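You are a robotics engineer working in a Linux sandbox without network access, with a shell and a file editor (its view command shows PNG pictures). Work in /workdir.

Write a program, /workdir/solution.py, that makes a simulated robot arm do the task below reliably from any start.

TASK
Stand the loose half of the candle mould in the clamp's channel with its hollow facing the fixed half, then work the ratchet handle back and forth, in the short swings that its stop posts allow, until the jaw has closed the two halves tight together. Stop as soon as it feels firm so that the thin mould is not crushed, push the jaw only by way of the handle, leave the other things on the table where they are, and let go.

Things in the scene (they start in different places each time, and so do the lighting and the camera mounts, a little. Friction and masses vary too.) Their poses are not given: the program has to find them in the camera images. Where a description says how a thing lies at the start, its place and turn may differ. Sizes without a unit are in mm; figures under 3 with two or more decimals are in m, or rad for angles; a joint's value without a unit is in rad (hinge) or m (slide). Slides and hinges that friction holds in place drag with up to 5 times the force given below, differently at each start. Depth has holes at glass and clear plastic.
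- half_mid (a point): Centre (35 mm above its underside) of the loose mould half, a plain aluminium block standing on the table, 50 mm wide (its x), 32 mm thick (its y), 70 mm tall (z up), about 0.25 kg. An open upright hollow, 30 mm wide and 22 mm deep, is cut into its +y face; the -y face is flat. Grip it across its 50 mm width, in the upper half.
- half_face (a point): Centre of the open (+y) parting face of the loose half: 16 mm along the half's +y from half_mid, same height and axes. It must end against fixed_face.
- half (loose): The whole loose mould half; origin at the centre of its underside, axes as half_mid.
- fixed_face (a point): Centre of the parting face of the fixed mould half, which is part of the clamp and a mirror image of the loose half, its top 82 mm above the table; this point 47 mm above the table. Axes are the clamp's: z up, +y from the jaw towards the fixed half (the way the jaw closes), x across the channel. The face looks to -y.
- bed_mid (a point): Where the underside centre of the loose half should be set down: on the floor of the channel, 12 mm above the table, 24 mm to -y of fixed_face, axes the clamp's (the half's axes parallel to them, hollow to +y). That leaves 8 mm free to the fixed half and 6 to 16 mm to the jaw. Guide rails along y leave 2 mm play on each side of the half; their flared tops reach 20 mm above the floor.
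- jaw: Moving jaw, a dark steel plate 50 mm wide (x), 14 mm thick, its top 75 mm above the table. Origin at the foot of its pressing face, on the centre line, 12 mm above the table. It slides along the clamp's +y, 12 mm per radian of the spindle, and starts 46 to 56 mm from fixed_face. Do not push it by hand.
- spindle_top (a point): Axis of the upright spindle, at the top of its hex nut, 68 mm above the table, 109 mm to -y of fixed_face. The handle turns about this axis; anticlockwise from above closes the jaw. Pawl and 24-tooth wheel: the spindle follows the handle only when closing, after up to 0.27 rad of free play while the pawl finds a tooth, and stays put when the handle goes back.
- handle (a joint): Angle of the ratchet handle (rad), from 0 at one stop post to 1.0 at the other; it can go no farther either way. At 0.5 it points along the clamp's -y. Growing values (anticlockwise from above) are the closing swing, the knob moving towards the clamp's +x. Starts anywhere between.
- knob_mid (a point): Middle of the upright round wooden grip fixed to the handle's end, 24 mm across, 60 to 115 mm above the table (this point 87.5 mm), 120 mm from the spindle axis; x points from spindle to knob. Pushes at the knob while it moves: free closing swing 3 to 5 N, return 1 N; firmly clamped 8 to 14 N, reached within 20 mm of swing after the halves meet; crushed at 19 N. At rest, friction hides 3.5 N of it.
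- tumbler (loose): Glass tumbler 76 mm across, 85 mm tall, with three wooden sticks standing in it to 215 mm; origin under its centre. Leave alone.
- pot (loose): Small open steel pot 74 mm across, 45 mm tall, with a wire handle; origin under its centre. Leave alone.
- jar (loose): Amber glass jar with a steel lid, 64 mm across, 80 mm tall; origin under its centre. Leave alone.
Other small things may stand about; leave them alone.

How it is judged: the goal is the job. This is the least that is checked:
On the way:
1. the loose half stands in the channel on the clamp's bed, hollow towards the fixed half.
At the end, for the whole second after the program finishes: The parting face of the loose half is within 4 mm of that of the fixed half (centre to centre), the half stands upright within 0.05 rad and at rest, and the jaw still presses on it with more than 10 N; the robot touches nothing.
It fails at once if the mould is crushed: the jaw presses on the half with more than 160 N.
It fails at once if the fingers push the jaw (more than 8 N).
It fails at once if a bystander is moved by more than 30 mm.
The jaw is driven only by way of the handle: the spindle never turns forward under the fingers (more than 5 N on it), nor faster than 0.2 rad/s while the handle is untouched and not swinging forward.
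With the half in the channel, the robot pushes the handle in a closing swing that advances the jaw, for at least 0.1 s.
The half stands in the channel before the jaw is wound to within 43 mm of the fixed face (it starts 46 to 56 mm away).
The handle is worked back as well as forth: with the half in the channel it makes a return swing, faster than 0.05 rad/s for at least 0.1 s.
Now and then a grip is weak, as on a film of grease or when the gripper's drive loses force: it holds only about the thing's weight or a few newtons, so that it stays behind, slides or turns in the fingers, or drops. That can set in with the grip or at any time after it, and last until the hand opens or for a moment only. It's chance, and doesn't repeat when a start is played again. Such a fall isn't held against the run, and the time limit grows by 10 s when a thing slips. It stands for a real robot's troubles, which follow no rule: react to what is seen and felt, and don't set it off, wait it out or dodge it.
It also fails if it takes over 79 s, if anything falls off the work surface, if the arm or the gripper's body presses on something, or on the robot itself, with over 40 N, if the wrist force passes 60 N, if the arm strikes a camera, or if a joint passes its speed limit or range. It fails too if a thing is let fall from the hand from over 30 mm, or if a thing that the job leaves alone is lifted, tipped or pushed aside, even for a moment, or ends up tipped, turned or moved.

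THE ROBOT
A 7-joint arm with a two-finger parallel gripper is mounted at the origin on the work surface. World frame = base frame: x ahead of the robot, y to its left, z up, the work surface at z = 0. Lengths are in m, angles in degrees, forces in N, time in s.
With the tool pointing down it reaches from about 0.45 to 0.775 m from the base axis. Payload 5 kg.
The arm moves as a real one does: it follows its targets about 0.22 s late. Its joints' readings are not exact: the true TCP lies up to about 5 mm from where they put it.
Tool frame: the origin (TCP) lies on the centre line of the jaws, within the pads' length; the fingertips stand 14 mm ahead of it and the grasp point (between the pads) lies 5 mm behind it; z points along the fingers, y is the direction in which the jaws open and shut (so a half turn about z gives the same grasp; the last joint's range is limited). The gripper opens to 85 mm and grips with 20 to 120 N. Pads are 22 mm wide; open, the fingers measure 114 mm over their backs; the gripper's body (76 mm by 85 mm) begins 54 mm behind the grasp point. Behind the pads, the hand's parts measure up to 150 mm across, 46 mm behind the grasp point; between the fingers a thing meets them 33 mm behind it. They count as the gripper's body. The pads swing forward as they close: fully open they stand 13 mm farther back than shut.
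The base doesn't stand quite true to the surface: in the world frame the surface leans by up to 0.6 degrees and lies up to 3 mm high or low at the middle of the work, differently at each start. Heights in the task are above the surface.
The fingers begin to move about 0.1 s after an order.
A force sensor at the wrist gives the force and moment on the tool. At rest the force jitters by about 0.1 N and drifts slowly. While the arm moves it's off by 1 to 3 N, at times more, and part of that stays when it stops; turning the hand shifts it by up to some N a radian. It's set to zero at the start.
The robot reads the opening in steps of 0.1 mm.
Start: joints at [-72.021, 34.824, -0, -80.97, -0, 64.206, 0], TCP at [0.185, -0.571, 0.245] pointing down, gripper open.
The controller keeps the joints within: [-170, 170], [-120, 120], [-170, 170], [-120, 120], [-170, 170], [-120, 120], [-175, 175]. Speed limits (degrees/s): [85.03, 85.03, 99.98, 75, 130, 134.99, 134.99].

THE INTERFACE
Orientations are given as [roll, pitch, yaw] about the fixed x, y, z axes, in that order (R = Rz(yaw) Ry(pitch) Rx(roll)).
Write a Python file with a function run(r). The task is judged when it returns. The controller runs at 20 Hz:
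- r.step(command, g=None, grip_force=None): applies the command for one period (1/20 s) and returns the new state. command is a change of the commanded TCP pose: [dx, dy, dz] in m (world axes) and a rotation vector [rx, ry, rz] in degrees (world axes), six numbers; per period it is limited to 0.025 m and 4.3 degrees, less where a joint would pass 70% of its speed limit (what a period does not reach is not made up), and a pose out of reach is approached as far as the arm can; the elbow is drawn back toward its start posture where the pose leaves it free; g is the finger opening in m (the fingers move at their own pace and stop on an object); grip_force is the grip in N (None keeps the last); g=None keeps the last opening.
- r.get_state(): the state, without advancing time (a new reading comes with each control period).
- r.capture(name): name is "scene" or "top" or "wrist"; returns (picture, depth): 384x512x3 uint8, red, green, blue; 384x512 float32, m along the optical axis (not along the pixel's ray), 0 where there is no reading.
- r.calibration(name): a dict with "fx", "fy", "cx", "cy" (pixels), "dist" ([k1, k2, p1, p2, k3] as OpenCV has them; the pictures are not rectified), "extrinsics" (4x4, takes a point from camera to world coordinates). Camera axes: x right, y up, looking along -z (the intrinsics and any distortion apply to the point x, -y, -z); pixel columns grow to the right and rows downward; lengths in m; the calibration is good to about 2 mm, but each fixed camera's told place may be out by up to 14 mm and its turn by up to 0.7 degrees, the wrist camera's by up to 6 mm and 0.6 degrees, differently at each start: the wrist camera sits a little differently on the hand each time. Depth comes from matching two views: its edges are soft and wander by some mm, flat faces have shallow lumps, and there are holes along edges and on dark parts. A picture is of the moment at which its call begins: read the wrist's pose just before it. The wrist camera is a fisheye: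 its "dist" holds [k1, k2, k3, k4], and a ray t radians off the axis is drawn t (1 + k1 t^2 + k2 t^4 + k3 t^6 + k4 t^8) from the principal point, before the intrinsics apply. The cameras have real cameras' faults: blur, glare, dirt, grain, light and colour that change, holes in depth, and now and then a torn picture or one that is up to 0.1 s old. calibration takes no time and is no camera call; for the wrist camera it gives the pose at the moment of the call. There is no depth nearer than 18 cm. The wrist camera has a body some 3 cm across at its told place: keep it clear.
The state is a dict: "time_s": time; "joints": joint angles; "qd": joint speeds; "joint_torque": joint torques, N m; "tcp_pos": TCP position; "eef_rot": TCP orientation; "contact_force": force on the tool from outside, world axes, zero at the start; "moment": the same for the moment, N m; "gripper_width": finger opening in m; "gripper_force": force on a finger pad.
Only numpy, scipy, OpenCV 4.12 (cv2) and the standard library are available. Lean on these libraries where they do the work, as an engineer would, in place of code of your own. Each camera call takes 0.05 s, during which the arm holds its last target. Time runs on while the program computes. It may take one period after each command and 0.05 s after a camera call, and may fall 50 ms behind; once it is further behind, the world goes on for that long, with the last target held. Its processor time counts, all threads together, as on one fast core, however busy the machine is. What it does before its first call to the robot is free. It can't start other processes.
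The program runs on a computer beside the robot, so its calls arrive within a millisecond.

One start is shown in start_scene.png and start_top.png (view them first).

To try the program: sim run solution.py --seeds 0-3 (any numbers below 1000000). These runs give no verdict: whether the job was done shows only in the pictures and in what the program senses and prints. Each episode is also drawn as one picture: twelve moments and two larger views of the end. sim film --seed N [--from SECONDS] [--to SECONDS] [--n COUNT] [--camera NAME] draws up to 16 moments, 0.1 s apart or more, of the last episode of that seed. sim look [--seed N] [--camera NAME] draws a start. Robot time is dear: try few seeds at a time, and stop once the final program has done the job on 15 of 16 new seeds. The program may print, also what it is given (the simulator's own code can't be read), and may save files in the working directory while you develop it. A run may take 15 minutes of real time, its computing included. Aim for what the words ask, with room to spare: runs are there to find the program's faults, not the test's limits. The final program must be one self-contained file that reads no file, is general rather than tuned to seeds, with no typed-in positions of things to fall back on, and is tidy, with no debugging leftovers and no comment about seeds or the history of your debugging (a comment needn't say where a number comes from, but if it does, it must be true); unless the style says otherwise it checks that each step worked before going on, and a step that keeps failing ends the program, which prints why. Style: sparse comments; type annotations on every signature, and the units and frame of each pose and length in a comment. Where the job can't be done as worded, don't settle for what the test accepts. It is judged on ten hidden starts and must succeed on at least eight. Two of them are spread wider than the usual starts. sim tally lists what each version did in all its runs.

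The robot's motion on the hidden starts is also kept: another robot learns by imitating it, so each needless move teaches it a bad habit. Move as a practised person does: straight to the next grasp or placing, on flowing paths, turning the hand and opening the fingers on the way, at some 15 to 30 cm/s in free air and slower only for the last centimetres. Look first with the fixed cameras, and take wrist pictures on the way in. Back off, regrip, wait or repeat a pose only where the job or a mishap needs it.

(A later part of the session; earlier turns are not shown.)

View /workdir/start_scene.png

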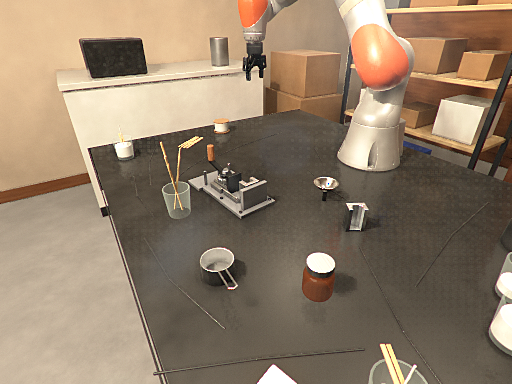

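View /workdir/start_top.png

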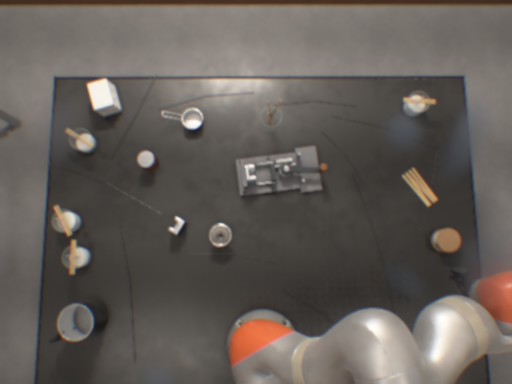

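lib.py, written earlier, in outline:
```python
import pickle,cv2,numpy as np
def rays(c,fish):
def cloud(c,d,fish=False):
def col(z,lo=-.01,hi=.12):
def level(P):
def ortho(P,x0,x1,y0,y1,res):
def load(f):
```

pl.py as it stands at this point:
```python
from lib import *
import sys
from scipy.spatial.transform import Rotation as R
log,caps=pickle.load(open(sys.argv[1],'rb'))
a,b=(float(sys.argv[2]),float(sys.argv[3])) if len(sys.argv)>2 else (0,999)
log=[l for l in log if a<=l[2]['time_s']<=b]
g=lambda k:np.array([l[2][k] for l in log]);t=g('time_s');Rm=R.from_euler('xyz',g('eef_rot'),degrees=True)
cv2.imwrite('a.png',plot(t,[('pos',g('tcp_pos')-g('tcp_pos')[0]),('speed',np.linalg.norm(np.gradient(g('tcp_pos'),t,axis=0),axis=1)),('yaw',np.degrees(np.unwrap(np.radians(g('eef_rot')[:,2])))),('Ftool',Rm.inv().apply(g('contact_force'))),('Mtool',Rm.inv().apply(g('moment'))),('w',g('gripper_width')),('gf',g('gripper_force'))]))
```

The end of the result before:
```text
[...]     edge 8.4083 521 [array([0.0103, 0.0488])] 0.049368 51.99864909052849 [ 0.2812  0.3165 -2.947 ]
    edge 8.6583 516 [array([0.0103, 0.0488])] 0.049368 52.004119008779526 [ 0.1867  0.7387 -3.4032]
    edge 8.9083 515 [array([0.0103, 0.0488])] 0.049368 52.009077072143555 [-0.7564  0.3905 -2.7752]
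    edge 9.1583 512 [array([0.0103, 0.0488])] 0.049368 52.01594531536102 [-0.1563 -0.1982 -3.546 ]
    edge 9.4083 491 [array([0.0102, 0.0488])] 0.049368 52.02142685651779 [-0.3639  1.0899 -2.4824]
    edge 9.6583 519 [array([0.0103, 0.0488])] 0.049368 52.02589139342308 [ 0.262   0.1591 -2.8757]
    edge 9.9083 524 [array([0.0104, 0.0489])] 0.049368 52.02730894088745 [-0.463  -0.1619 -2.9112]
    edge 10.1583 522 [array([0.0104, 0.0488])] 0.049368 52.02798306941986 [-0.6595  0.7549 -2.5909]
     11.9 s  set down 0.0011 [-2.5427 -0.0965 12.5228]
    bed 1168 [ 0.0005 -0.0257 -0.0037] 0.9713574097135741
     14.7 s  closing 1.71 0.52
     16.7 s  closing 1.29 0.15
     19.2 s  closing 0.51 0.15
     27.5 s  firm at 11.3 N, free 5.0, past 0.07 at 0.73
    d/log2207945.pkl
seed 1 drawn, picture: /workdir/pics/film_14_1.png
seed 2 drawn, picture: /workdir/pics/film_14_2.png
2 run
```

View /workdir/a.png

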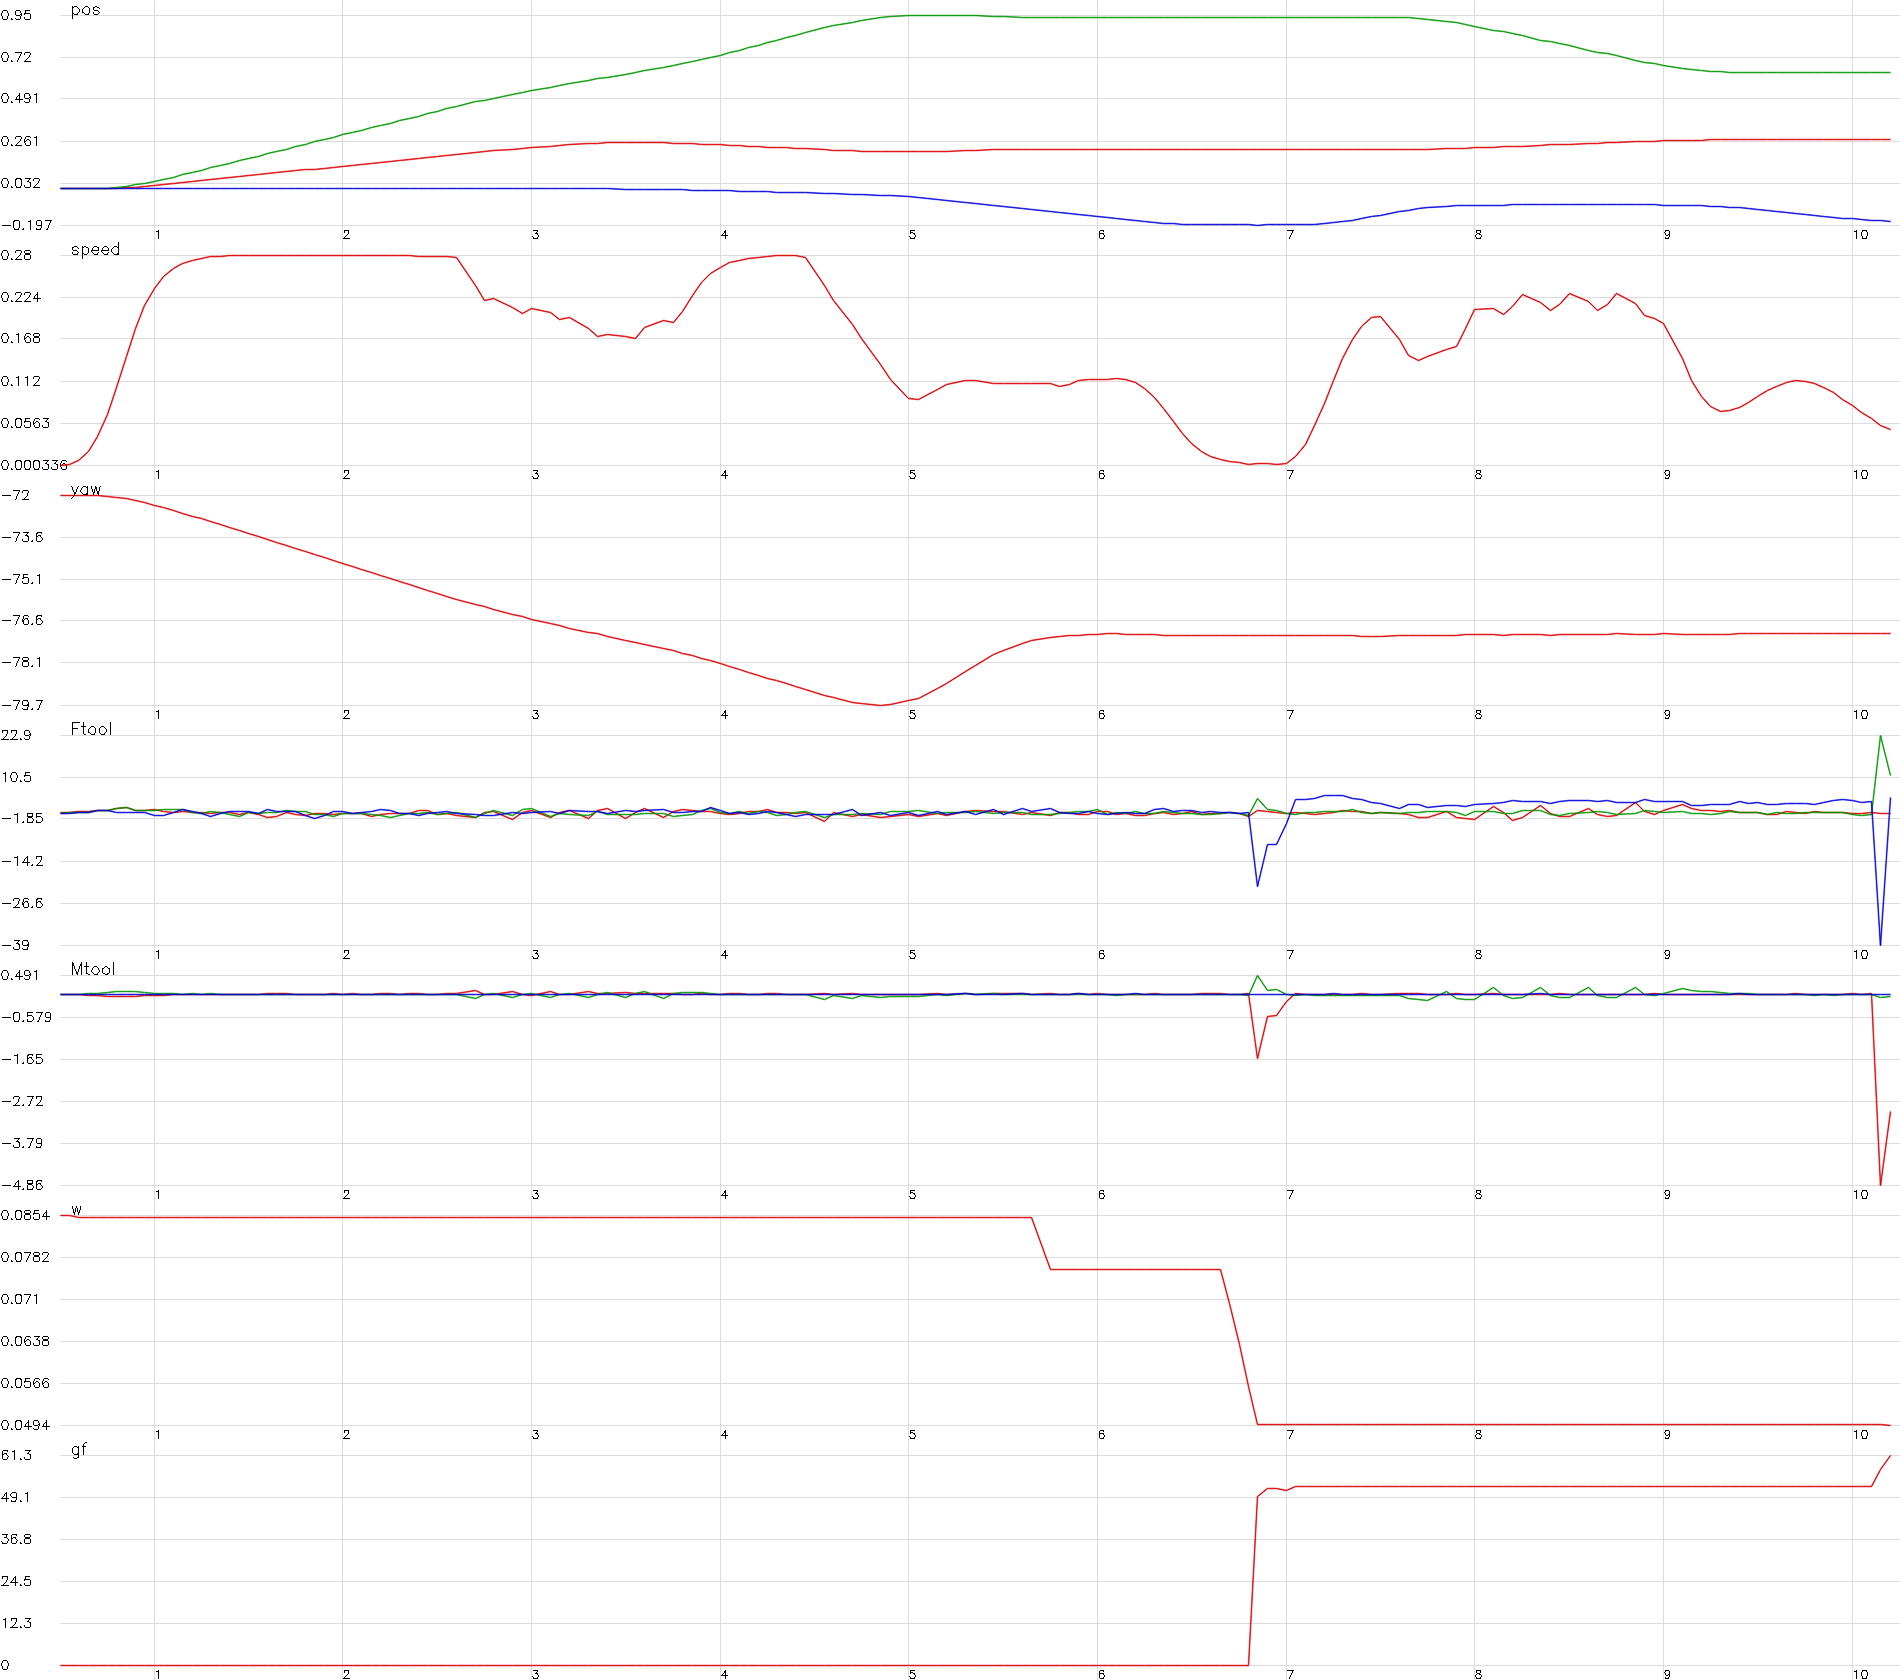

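```bash
cd /workdir; cat > v6.py <<'E'
from lib import *
import glob
rows=[]
for f in sorted(glob.glob('d/log*')):
    log,caps=load(f);r=[]
    for m in (caps[0][4]>0,caps[1][4]>0): r.append(cv2.resize(np.uint8(m[225:345,80:400])*255,None,fx=3,fy=3,interpolation=0))
    rows.append(np.hstack(r))
cv2.imwrite('b.png',np.vstack(rows))
E
python3 v6.py;python3 pl.py $(ls d/log* | tail -1) 13 30
```

View /workdir/b.png

View /workdir/a.png

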